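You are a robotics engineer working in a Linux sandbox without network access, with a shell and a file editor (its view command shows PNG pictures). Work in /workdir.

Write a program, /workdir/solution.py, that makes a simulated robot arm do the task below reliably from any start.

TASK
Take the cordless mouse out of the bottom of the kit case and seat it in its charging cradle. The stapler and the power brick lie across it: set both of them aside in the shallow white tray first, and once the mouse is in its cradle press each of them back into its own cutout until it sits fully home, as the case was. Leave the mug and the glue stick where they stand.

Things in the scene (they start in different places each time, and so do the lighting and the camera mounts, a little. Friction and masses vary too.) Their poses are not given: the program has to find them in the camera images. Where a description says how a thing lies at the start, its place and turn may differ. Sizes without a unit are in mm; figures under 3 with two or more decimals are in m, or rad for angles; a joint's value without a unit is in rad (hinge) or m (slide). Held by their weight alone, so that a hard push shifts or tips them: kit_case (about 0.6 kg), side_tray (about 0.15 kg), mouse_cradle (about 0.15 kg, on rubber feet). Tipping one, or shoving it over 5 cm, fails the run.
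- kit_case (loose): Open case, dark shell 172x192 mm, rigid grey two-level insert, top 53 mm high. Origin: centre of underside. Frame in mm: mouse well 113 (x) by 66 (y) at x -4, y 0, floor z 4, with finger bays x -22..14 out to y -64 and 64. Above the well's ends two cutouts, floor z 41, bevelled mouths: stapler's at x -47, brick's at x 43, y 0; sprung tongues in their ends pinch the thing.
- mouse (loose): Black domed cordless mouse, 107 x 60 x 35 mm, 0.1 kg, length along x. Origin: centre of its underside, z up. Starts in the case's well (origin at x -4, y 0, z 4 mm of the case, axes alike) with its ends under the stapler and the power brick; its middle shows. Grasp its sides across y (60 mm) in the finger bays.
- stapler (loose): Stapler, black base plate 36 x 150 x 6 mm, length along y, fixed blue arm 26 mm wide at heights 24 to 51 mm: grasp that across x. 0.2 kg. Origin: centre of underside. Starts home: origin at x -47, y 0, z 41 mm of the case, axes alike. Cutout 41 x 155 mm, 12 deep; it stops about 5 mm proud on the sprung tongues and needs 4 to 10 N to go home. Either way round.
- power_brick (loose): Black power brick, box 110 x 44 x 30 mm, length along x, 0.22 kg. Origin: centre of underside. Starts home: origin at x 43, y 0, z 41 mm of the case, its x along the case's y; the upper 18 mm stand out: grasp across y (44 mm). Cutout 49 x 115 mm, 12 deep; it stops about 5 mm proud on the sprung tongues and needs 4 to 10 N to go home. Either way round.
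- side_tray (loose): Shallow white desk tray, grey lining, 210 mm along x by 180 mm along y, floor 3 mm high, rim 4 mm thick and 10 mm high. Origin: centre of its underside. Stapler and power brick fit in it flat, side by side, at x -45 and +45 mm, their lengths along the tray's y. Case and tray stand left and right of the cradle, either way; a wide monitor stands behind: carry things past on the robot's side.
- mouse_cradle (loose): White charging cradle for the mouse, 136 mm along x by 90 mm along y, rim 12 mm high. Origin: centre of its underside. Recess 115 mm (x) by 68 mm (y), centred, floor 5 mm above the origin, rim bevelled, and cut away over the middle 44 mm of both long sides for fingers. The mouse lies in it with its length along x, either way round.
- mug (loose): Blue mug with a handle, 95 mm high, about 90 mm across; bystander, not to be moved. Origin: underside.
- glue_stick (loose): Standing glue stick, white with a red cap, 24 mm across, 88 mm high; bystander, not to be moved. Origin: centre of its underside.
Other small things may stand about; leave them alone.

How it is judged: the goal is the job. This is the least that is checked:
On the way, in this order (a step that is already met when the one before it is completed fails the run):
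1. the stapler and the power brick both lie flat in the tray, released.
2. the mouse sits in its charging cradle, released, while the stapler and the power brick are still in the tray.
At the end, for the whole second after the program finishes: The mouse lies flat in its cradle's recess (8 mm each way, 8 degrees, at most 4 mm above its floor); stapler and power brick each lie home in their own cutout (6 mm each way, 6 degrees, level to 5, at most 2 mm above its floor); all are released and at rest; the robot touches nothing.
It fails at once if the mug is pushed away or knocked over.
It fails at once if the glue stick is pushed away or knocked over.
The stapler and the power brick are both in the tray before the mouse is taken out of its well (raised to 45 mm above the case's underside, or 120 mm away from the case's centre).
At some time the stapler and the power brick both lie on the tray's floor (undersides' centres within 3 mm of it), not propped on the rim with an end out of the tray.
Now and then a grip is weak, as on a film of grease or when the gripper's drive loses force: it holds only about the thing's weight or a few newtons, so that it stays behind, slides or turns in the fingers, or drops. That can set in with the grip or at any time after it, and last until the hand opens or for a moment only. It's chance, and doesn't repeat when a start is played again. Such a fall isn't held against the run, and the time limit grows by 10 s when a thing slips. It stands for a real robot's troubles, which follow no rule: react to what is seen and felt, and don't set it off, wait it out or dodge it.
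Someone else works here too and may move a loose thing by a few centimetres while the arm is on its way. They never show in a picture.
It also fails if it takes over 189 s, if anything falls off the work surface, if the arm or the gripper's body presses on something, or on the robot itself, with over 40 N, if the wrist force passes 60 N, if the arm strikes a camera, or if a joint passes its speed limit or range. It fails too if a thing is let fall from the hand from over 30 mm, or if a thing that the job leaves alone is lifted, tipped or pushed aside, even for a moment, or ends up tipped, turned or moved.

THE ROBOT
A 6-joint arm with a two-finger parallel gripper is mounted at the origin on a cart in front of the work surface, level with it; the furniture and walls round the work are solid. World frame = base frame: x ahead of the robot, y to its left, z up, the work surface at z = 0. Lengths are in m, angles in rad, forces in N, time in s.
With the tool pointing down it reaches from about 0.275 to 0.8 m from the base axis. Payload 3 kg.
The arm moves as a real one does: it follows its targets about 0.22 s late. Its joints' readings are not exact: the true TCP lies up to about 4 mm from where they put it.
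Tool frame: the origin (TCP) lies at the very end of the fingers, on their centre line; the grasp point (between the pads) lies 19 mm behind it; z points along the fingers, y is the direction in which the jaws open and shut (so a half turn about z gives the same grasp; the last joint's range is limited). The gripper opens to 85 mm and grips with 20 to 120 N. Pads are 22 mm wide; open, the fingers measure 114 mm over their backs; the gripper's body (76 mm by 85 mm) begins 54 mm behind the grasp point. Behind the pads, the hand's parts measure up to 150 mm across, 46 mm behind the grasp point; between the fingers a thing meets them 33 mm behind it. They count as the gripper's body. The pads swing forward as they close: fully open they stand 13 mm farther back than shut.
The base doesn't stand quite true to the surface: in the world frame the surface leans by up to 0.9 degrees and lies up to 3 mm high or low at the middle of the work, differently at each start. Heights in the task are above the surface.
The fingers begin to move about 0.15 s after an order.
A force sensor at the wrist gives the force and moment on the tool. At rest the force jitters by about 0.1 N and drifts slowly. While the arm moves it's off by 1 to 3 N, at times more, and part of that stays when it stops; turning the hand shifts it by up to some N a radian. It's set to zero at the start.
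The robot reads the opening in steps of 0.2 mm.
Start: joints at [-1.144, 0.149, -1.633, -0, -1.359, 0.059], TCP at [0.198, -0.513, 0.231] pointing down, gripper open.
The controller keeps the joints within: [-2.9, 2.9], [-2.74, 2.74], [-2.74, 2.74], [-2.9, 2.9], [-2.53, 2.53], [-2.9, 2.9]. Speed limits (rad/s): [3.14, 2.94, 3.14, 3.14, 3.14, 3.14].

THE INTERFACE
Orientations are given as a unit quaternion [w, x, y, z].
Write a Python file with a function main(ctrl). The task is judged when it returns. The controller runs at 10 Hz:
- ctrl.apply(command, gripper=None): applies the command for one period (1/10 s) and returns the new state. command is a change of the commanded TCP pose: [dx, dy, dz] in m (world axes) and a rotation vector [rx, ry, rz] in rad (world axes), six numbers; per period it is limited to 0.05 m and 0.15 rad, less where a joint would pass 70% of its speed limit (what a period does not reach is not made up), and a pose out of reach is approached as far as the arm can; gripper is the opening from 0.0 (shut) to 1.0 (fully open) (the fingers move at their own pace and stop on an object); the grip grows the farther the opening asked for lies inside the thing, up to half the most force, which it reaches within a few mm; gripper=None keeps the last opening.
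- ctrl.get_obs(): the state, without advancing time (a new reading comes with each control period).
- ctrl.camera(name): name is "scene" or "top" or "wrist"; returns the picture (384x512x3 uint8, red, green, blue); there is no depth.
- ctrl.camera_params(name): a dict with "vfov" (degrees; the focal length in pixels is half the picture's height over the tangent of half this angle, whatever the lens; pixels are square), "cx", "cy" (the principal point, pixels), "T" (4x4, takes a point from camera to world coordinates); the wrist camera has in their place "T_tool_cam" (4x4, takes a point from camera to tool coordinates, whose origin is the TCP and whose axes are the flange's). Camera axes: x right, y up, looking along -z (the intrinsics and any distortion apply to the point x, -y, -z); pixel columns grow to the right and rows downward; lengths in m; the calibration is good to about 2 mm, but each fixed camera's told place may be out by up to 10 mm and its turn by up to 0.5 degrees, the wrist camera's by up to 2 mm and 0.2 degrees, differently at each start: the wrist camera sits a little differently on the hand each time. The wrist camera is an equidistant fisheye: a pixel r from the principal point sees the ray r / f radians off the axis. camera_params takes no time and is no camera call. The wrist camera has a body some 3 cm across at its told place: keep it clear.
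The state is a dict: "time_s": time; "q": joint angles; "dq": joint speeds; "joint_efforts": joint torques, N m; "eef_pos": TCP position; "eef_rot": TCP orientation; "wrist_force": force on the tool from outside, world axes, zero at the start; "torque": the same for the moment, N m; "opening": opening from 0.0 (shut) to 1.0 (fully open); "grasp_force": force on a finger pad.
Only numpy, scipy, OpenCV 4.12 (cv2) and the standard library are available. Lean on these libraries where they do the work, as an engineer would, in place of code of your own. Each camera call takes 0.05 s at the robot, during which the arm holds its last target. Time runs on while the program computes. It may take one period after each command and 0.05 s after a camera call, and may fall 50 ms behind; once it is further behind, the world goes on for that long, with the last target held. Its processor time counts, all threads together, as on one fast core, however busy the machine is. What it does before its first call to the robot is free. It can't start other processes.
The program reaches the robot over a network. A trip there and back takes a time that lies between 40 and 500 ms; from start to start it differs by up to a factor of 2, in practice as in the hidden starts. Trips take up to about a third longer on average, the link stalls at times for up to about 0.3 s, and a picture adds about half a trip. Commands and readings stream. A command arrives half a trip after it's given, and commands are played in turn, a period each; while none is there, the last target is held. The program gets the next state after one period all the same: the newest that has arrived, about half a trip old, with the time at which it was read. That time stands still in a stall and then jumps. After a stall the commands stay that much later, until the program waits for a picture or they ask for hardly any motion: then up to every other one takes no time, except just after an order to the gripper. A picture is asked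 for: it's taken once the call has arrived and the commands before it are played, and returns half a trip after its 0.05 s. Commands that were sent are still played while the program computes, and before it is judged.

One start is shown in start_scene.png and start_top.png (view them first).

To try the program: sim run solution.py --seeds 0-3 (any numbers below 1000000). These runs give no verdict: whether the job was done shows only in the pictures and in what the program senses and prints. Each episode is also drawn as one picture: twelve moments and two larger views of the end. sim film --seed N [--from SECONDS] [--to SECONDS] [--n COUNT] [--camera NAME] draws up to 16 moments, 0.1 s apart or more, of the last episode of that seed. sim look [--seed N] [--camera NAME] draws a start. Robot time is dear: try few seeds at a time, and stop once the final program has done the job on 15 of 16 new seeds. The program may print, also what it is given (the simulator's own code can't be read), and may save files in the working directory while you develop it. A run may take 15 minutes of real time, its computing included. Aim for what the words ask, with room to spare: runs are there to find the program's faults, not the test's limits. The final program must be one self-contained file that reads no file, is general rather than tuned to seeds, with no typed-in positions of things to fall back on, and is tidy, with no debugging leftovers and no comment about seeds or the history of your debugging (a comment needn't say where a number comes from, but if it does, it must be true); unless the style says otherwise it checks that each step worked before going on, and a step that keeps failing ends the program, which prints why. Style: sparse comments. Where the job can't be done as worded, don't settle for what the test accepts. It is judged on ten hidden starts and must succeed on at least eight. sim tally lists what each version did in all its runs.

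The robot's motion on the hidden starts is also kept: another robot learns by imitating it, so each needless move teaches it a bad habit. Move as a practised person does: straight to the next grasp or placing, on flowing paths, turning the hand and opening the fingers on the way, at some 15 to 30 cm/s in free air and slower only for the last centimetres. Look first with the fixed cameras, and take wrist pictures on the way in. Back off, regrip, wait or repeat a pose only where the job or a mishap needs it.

View /workdir/start_scene.png

View /workdir/start_top.png

```bash
cd /workdir; ls -la; sim --help; nproc; python3 -c "import cv2,scipy,numpy;print(cv2.__version__,scipy.__version__,numpy.__version__)"; python3 -c "import matplotlib"
```

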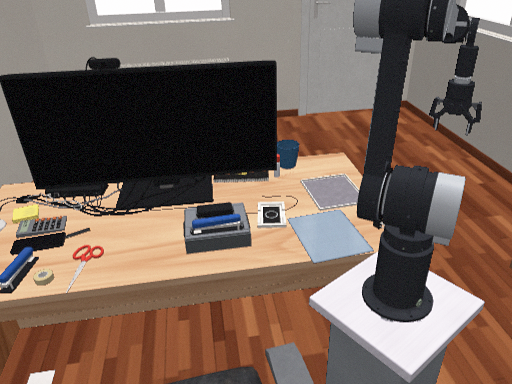

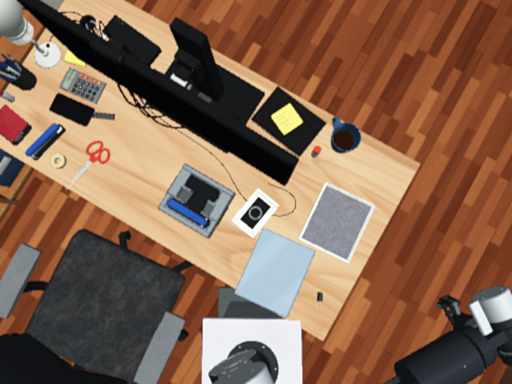

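```text
total 660
drwxr-xr-x  3 agent agent   4096 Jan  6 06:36 .
drwxr-xr-x 23 root  root    4096 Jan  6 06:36 ..
drwxr-xr-x  2 agent agent   4096 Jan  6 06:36 pics
-rw-r--r--  1 agent agent 346753 Jan  1  1970 start_scene.png
-rw-r--r--  1 agent agent 312601 Jan  1  1970 start_top.png
usage: sim [-h] {run,look,film,tally} ...

positional arguments:
  {run,look,film,tally}

options:
  -h, --help            show this help message and exit
4
4.12.0 1.16.1 2.3.5
Traceback (most recent call last):
  File "<string>", line 1, in <module>
    import matplotlib
ModuleNotFoundError: No module named 'matplotlib'
```

```bash
cd /workdir; for c in run look film tally; do sim $c --help; done; ls pics; for s in 0 1 2 3 4 5; do sim look --seed $s; done; ls pics
```

```text
usage: sim run [-h] [--seeds SEEDS] [--film] program

positional arguments:
  program

options:
  -h, --help     show this help message and exit
  --seeds SEEDS
  --film
usage: sim look [-h] [--seed SEED] [--camera CAMERA]

options:
  -h, --help       show this help message and exit
  --seed SEED
  --camera CAMERA
usage: sim film [-h] [--seed SEED] [--from START] [--to STOP] [--n N]
                [--camera CAMERA]

options:
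  -h, --help       show this help message and exit
  --seed SEED
  --from START
  --to STOP
  --n N
  --camera CAMERA
usage: sim tally [-h] [program]

positional arguments:
  program

options:
  -h, --help  show this help message and exit
picture: /workdir/pics/look_1.png
picture: /workdir/pics/look_2.png
picture: /workdir/pics/look_3.png
picture: /workdir/pics/look_4.png
picture: /workdir/pics/look_5.png
picture: /workdir/pics/look_6.png
look_1.png
look_2.png
look_3.png
look_4.png
look_5.png
look_6.png
```

```bash
cd /workdir; python3 -c "
import cv2,numpy as np
ims=[cv2.imread(f'pics/look_{i}.png') for i in range(1,7)]
print([i.shape for i in ims])
"
```

View /workdir/pics/look_1.png

```text
[(384, 512, 3), (384, 512, 3), (384, 512, 3), (384, 512, 3), (384, 512, 3), (384, 512, 3)]
```

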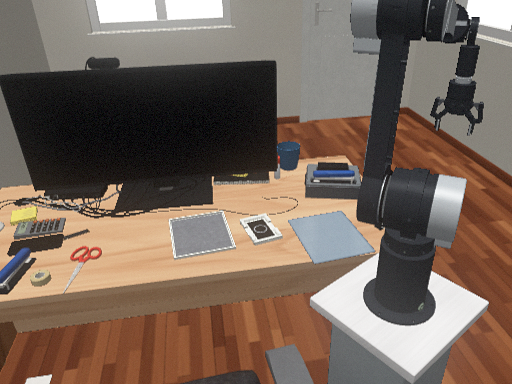

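```bash
cd /workdir; mkdir -p d; for s in 0 1 2 3 4 5 6 7 8 9 10 11; do p=$(sim look --seed $s --camera top | awk '{print $2}'); cp $p d/ltop_$s.png; done
python3 -c "
import cv2,numpy as np
ims=[cv2.imread(f'd/ltop_{i}.png')[90:340,120:440] for i in range(12)]
cv2.imwrite('m.png',cv2.resize(np.vstack([np.hstack(ims[i:i+4]) for i in (0,4,8)]),None,fx=1.4,fy=1.4))
"
cat > probe.py <<'E'
import numpy as np, cv2, pickle, time
def main(ctrl):
    np.set_printoptions(precision=4,suppress=True)
    print(ctrl.get_obs())
    P={n:ctrl.camera_params(n) for n in('scene','top','wrist')}
    print(P)
    I={}
    for n in P:
        I[n]=ctrl.camera(n); print(ctrl.get_obs()['time_s'])
    pickle.dump((P,I),open('d/probe_%d.pkl'%(time.time()*10),'wb'))
    cv2.imwrite('d/w0.png',I['wrist'][...,::-1])
E
sim run probe.py --seeds 0; ls d
```

View /workdir/m.png

```text
seed 0: ran (1.91 s)
  peaks (forces smoothed over 0.04 s; joint_speed as a share of its limit): {'wrist_N': 0.02, 'joint_speed': 0.0}
  printed:
    {'time_s': 0.0, 'q': array([-1.1441,  0.1496, -1.6335,  0.0001, -1.3595,  0.0589]), 'dq': array([ 0.0012, -0.0004, -0.0012, -0.0005, -0.0025,  0.0003]), 'joint_efforts': array([ -0.0909, -34.3751,  25.4325,  -0.7243,   0.0105,   0.012 ]), 'eef_pos': array([ 0.1977, -0.513 ,  0.2308]), 'eef_rot': array([-0.0003,  0.8245, -0.5659, -0.0004]), 'wrist_force': array([0., 0., 0.]), 'torque': array([-0.0001, -0.0009,  0.0005]), 'grasp_force': 0.0, 'opening': 0.9997189695550351}
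    {'scene': {'vfov': 48.701556093904635, 'cx': 264.40565600190405, 'cy': 193.13475056503182, 'T': array([[-0.6433,  0.3679, -0.6714, -0.404 ],
           [-0.765 , -0.3445,  0.5441,  0.7296],
           [-0.0312,  0.8637,  0.5031,  0.7638],
           [ 0.    ,  0.    ,  0.    ,  1.    ]])}, 'top': {'vfov': 49.55701633766416, 'cx': 252.49360484660798, 'cy': 190.13477601657453, 'T': array([[-0.0002,  0.9947, -0.1025,  0.4497],
           [-1.    , -0.0009, -0.0068, -0.0147],
           [-0.0068,  0.1025,  0.9947,  1.369 ],
           [ 0.    ,  0.    ,  0.    ,  1.    ]])}, 'wrist': {'vfov': 65.70646984690485, 'cx': 249.08297349850403, 'cy': 195.00287307624706, 'T_tool_cam': array([[-0.0011,  0.9495,  0.3139,  0.0816],
           [ 1.    ,  0.001 ,  0.0005,  0.0245],
           [ 0.0001,  0.3139, -0.9495, -0.1424],
           [ 0.    ,  0.    ,  0.    ,  1.    ]])}}
    0.1417
    0.375
    0.5583
1 run
ltop_0.png
ltop_1.png
ltop_10.png
ltop_11.png
ltop_2.png
ltop_3.png
ltop_4.png
ltop_5.png
ltop_6.png
ltop_7.png
ltop_8.png
ltop_9.png
probe_17992174475.pkl
w0.png
```

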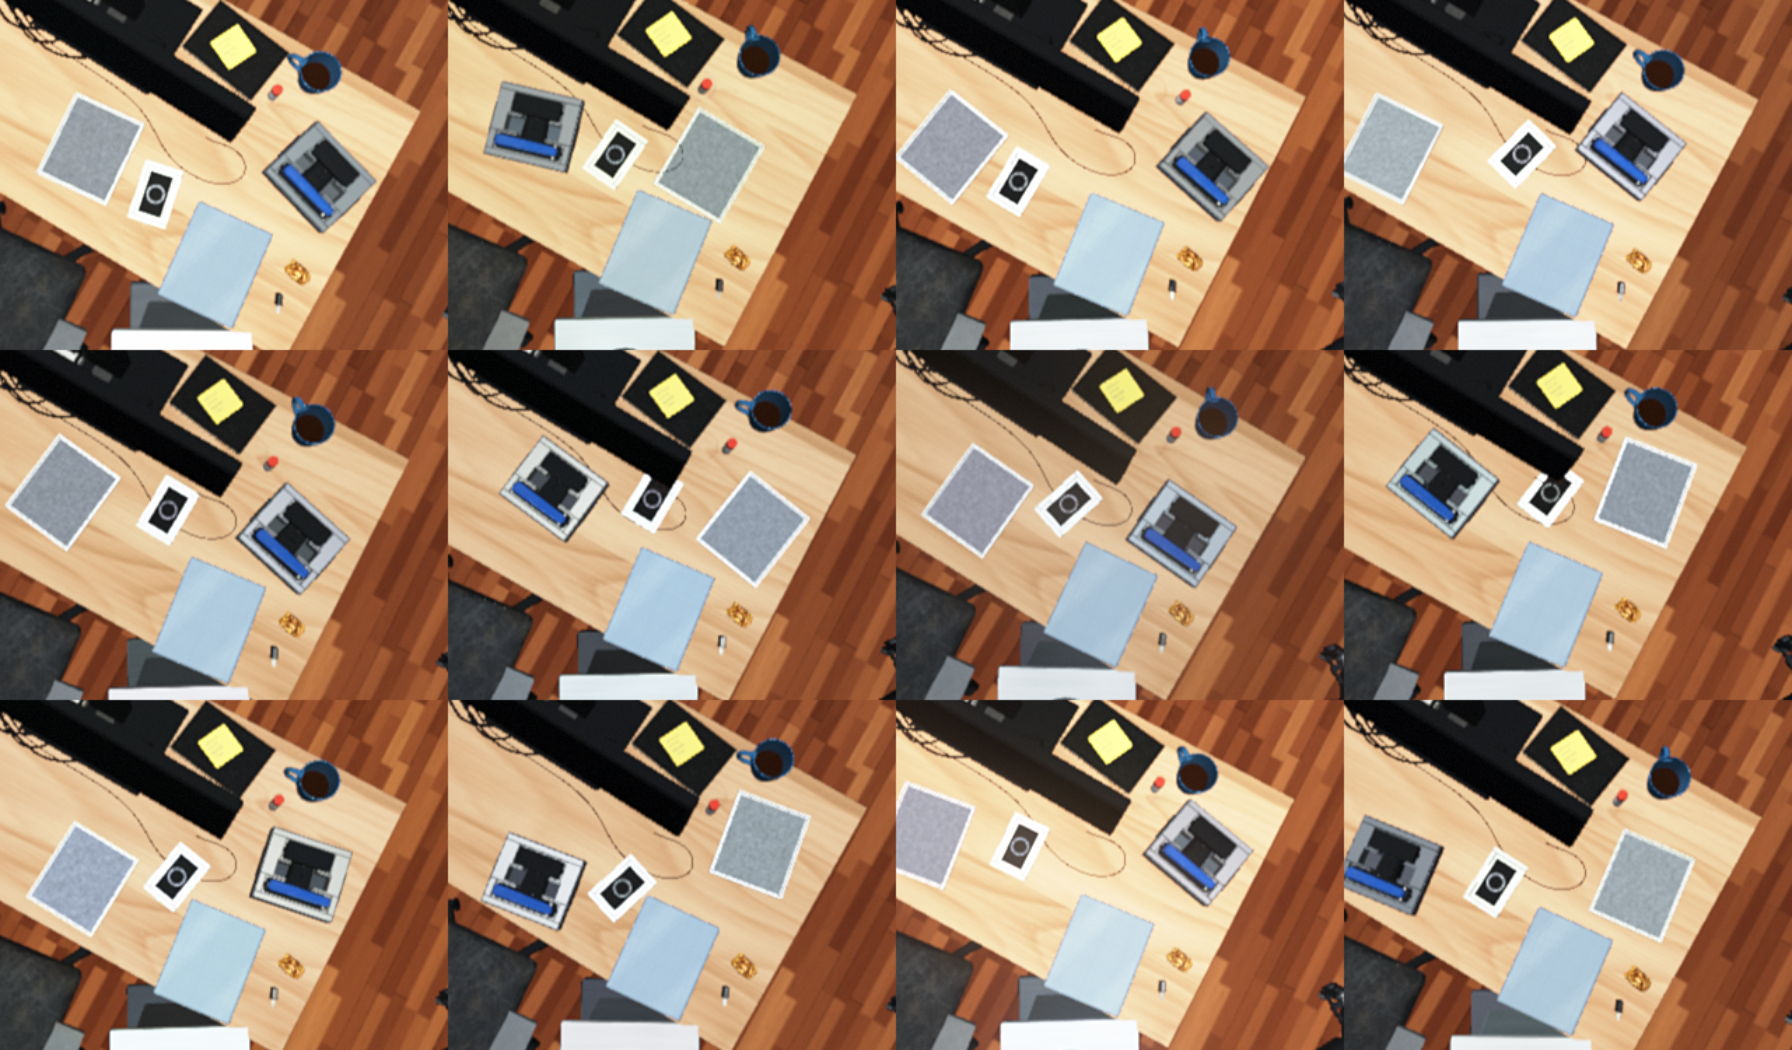

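```bash
cd /workdir; cat > g.py <<'E'
import numpy as np,cv2,pickle,glob
P,I=pickle.load(open(glob.glob('d/probe_*')[0],'rb'))
def proj(p,X):
    T=p['T'];c=(X-T[:3,3])@T[:3,:3];f=192/np.tan(np.radians(p['vfov'])/2)
    return np.stack([p['cx']+f*c[...,0]/-c[...,2],p['cy']-f*c[...,1]/-c[...,2]],-1)
def ray(p,u,v):
    f=192/np.tan(np.radians(p['vfov'])/2);return p['T'][:3,3],p['T'][:3,:3]@np.array([(u-p['cx'])/f,-(v-p['cy'])/f,-1])
if __name__=='__main__':
    xs=np.arange(1.0,0,-0.001);ys=np.arange(0.7,-0.6,-0.001)
    X=np.stack(np.broadcast_arrays(xs[:,None],ys[None],0.),-1)
    uv=proj(P['top'],X).astype(np.float32)
    o=cv2.remap(I['top'],uv[...,0],uv[...,1],cv2.INTER_CUBIC)[...,::-1].copy()
    for k in range(0,1300,100):
        cv2.line(o,(k,0),(k,1000),(0,255,0),1);cv2.line(o,(0,k),(1300,k),(0,255,0),1)
        cv2.putText(o,'%.1f'%(0.7-k/1000),(k,12),0,.5,(255,255,0));cv2.putText(o,'%.1f'%(1-k/1000),(0,k),0,.5,(255,255,0))
    cv2.imwrite('m.png',o)
    cv2.imwrite('m2.png',np.hstack([cv2.resize(I[n][...,::-1],None,fx=2,fy=2) for n in('scene','wrist')]))
E
python3 g.py
```

View /workdir/m.png

View /workdir/m2.png

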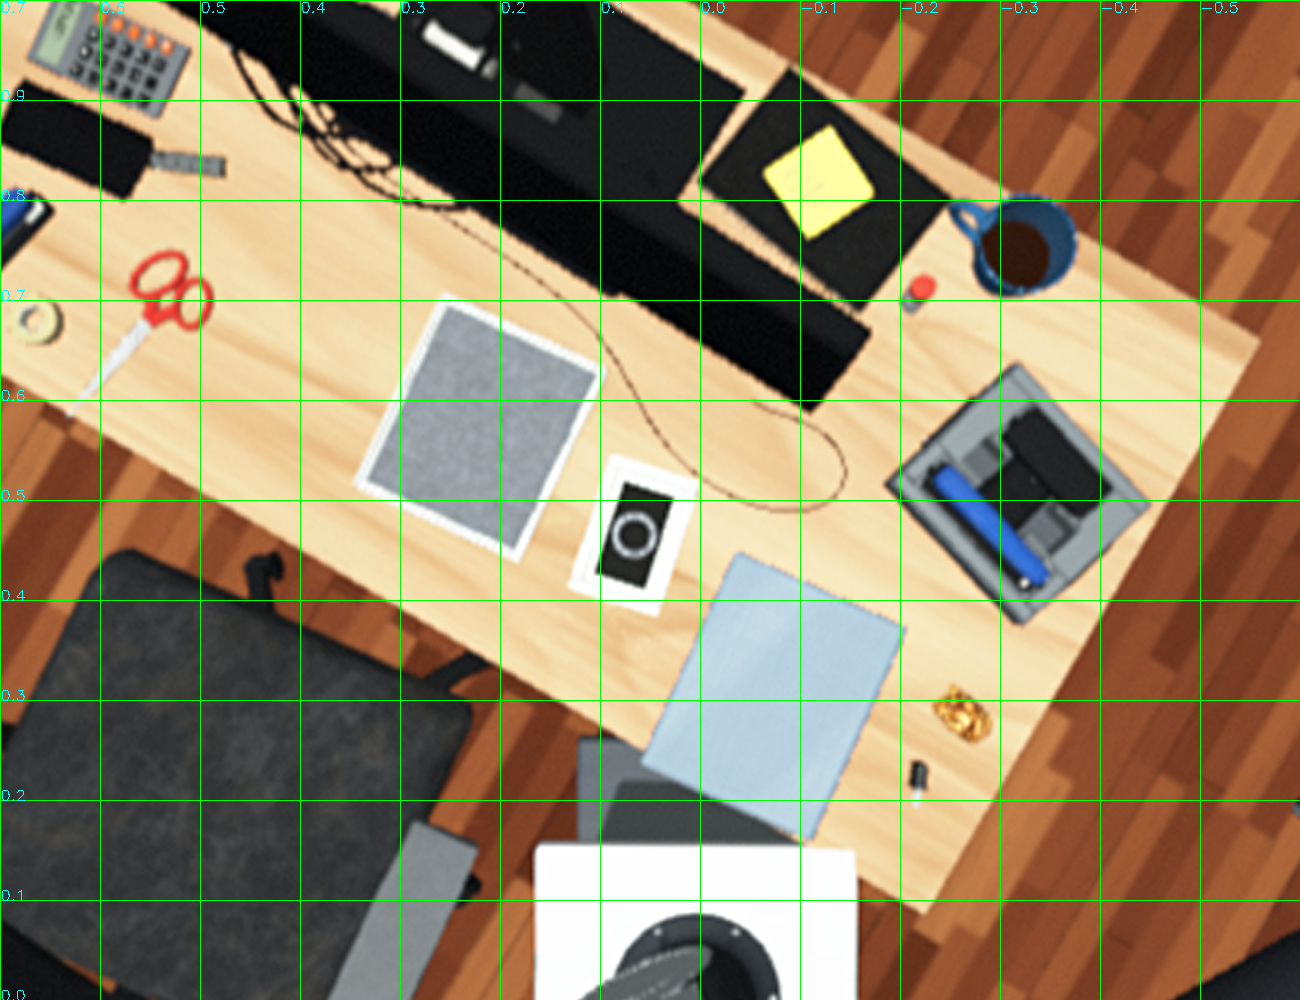

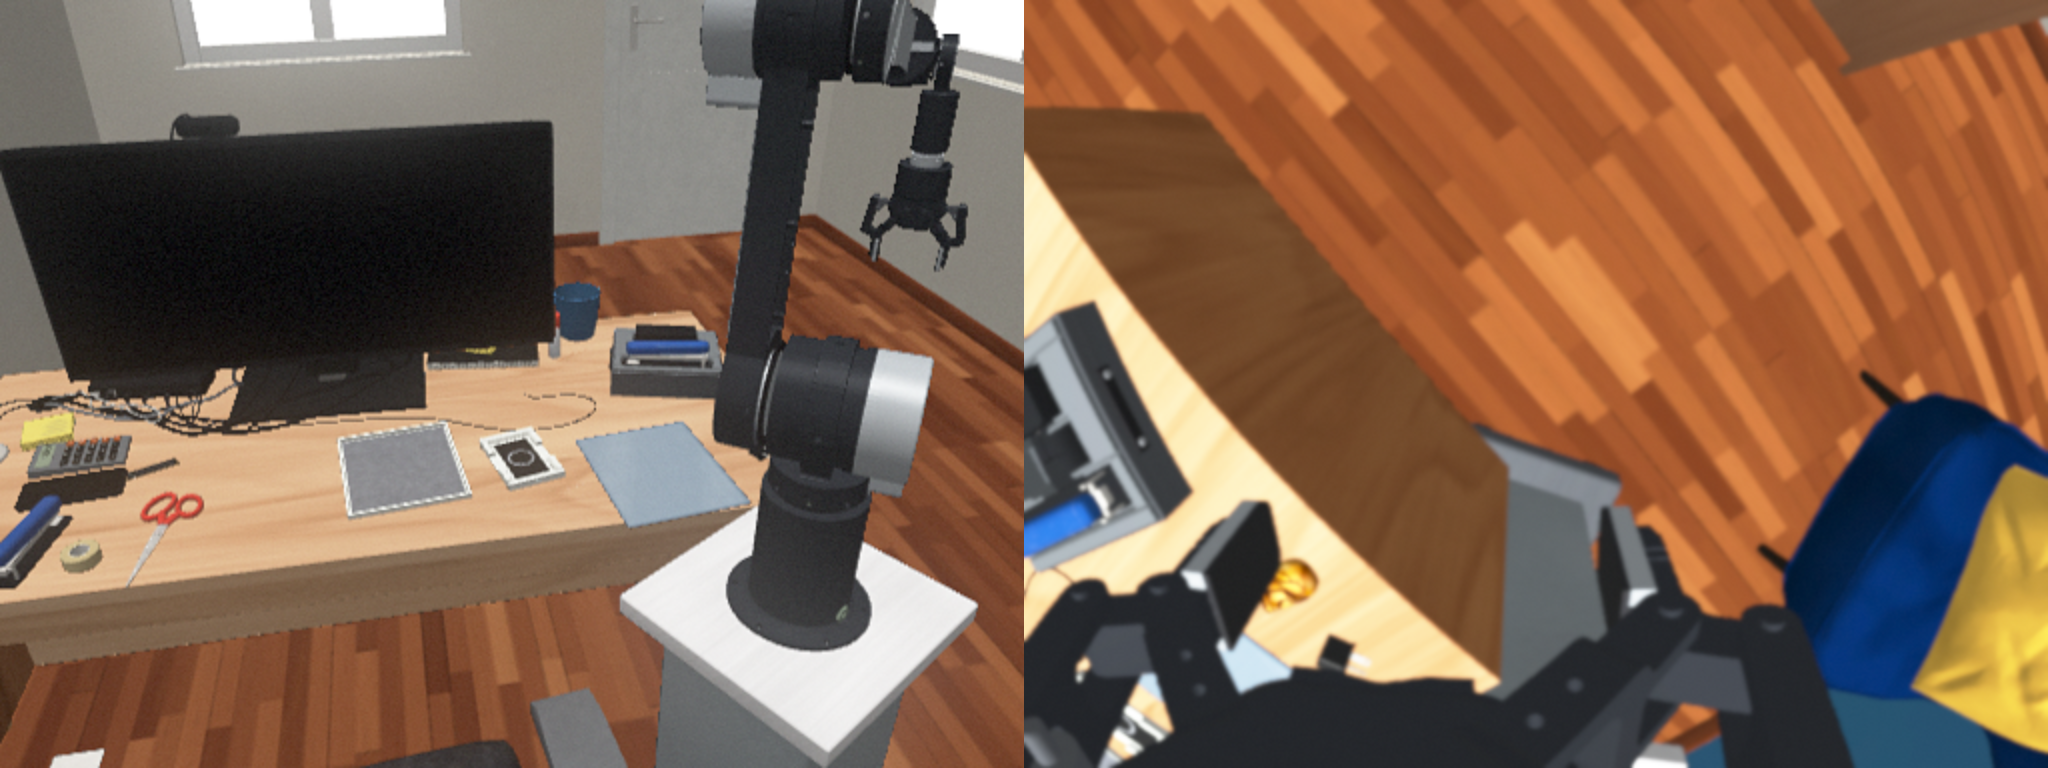

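```bash
cd /workdir; cat > g2.py <<'E'
from g import *
def tri(a,b):
    (o1,d1),(o2,d2)=a,b
    t=np.linalg.lstsq(np.c_[d1,-d2],o2-o1,rcond=None)[0];return o1+t[0]*d1,o2+t[1]*d2
for s in [(276,61),(277,171)]:
  for w in [(0.59,-0.11),(0.67,-0.17)]:
    o=P['top']['T'][:3,3]
    print(s,w,tri(ray(P['scene'],*s),(o,np.array([*w,0])-o)))
o,d=ray(P['scene'],1,75);print(o+d*(0.44-o[2])/d[2])
o,d=ray(P['scene'],34,190);print(o+d*(0.09-o[2])/d[2])
E
python3 g2.py
cat > probe.py <<'E'
import numpy as np, cv2, pickle, time
from scipy.spatial.transform import Rotation as Ro
def Rt(y): return Ro.from_euler('z',y).as_matrix()@np.diag([1,-1,-1.])
def main(ctrl):
    np.set_printoptions(precision=4,suppress=True)
    P={n:ctrl.camera_params(n) for n in('scene','top','wrist')}
    o=ctrl.get_obs();S=dict(p=o['eef_pos'].copy(),R=Ro.from_quat(o['eef_rot'],scalar_first=True))
    L=[];log=[]
    def go(p,y,g=None,v=0.25):
        p=np.array(p);d=p-S['p'];r=(Ro.from_matrix(Rt(np.radians(y)))*S['R'].inv()).as_rotvec()
        n=int(max(np.linalg.norm(d)/v*15,np.linalg.norm(r)/0.07,5))
        s=np.diff(0.5-0.5*np.cos(np.linspace(0,np.pi,n+1)))
        for k in s:
            o=ctrl.apply(np.r_[d*k,r*k],g);S['p']=S['p']+d*k;log.append((S['p'].copy(),o))
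        S['R']=Ro.from_matrix(Rt(np.radians(y)))
        for k in range(8):o=ctrl.apply(np.zeros(6));log.append((S['p'].copy(),o))
        im=ctrl.camera('wrist');o=ctrl.get_obs();L.append((im,o));print(p,y,o['eef_pos'],o['q'],o['wrist_force'],o['time_s'])
    top=ctrl.camera('top');sc=ctrl.camera('scene')
    go([0.44,-0.30,0.22],-135)
    go([0.47,-0.29,0.13],-135)
    go([0.53,-0.34,0.13],-135)
    go([0.50,-0.315,0.13],-45)
    go([0.50,-0.315,0.13],45)
    go([0.46,0.06,0.12],70)
    go([0.46,0.06,0.07],-20)
    go([0.53,0.24,0.12],-115)
    go([0.53,0.24,0.12],-115,0.0)
    go([0.53,0.24,0.12],-115,0.5)
    pickle.dump((P,top,sc,L,log),open('d/survey.pkl','wb'))
    ims=[l[0][...,::-1] for l in L];ims+=[ims[0]*0]*2
    cv2.imwrite('m.png',np.vstack([np.hstack(ims[i:i+4]) for i in (0,4,8)]))
E
sim run probe.py --seeds 0
```

View /workdir/m.png

```text
(276, 61) (0.59, -0.11) (array([ 0.53079314, -0.08829498,  0.47804394]), array([ 0.54099235, -0.07672202,  0.47828379]))
(276, 61) (0.67, -0.17) (array([ 0.58185375, -0.13297107,  0.46243646]), array([ 0.59552086, -0.1175064 ,  0.46288176]))
(277, 171) (0.59, -0.11) (array([ 0.56771999, -0.11663204,  0.09972567]), array([ 0.57975211, -0.10304131,  0.10001293]))
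(277, 171) (0.67, -0.17) (array([ 0.64508528, -0.18400747,  0.04685682]), array([ 0.66236694, -0.16462015,  0.04743886]))
[1.15812695 0.50981875 0.44      ]
[1.03351313 0.54535192 0.09      ]
seed 0: ran (27.1 s, 0.1 s of it while the program computed)
  peaks (forces smoothed over 0.04 s; joint_speed as a share of its limit): {'wrist_N': 1.28, 'joint_speed': 0.45}
  printed:
    [ 0.44 -0.3   0.22] -135 [ 0.4402 -0.2999  0.2205] [-0.5374  0.1106 -1.6973  0.0001 -1.3341  1.8191] [ 0.6324 -0.6577 -0.1324] 3.3167
    [ 0.47 -0.29  0.13] -135 [ 0.4701 -0.2905  0.1307] [-0.494   0.2375 -1.7412 -0.0016 -1.163   1.8627] [ 0.3333 -0.6609 -0.0323] 4.8083
    [ 0.53 -0.34  0.13] -135 [ 0.53   -0.3403  0.1305] [-0.5188  0.4287 -1.5    -0.0015 -1.213   1.838 ] [ 0.4776 -0.3676 -0.2281] 6.3
    [ 0.5   -0.315  0.13 ] -45 [ 0.5002 -0.3151  0.1305] [-0.5074  0.3321 -1.6252  0.     -1.1833  0.278 ] [-0.2437 -0.0535 -0.0813] 9.5583
    [ 0.5   -0.315  0.13 ] 45 [ 0.5004 -0.3147  0.1305] [-0.5074  0.3321 -1.6253  0.0016 -1.1832 -1.294 ] [-1.0541 -0.7853 -0.0926] 12.775
    [0.46 0.06 0.12] 70 [0.4603 0.0599 0.1214] [ 0.1983  0.0221 -1.9994  0.0016 -1.1176 -1.0237] [-0.6941 -1.1387 -0.203 ] 15.9667
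    [0.46 0.06 0.07] -20 [0.4601 0.0598 0.0705] [ 0.1994  0.0956 -2.0379 -0.0004 -1.0072  0.5488] [-0.6379 -0.1114 -0.0973] 19.2083
    [0.53 0.24 0.12] -115 [0.5302 0.2395 0.1205] [ 0.4808  0.3208 -1.6611 -0.0017 -1.1604  2.4882] [ 0.3684 -0.1386 -0.158 ] 22.5833
    [0.53 0.24 0.12] -115 [0.53   0.2399 0.1205] [ 0.4808  0.3209 -1.661  -0.0002 -1.1605  2.4882] [ 0.3134 -0.1931 -0.3022] 24.0583
    [0.53 0.24 0.12] -115 [0.53   0.2399 0.1205] [ 0.4808  0.3209 -1.6611 -0.0002 -1.1605  2.4882] [ 0.3359 -0.1221 -0.3169] 25.6583
seed 0 drawn, picture: /workdir/pics/film_2_0.png
1 run
```

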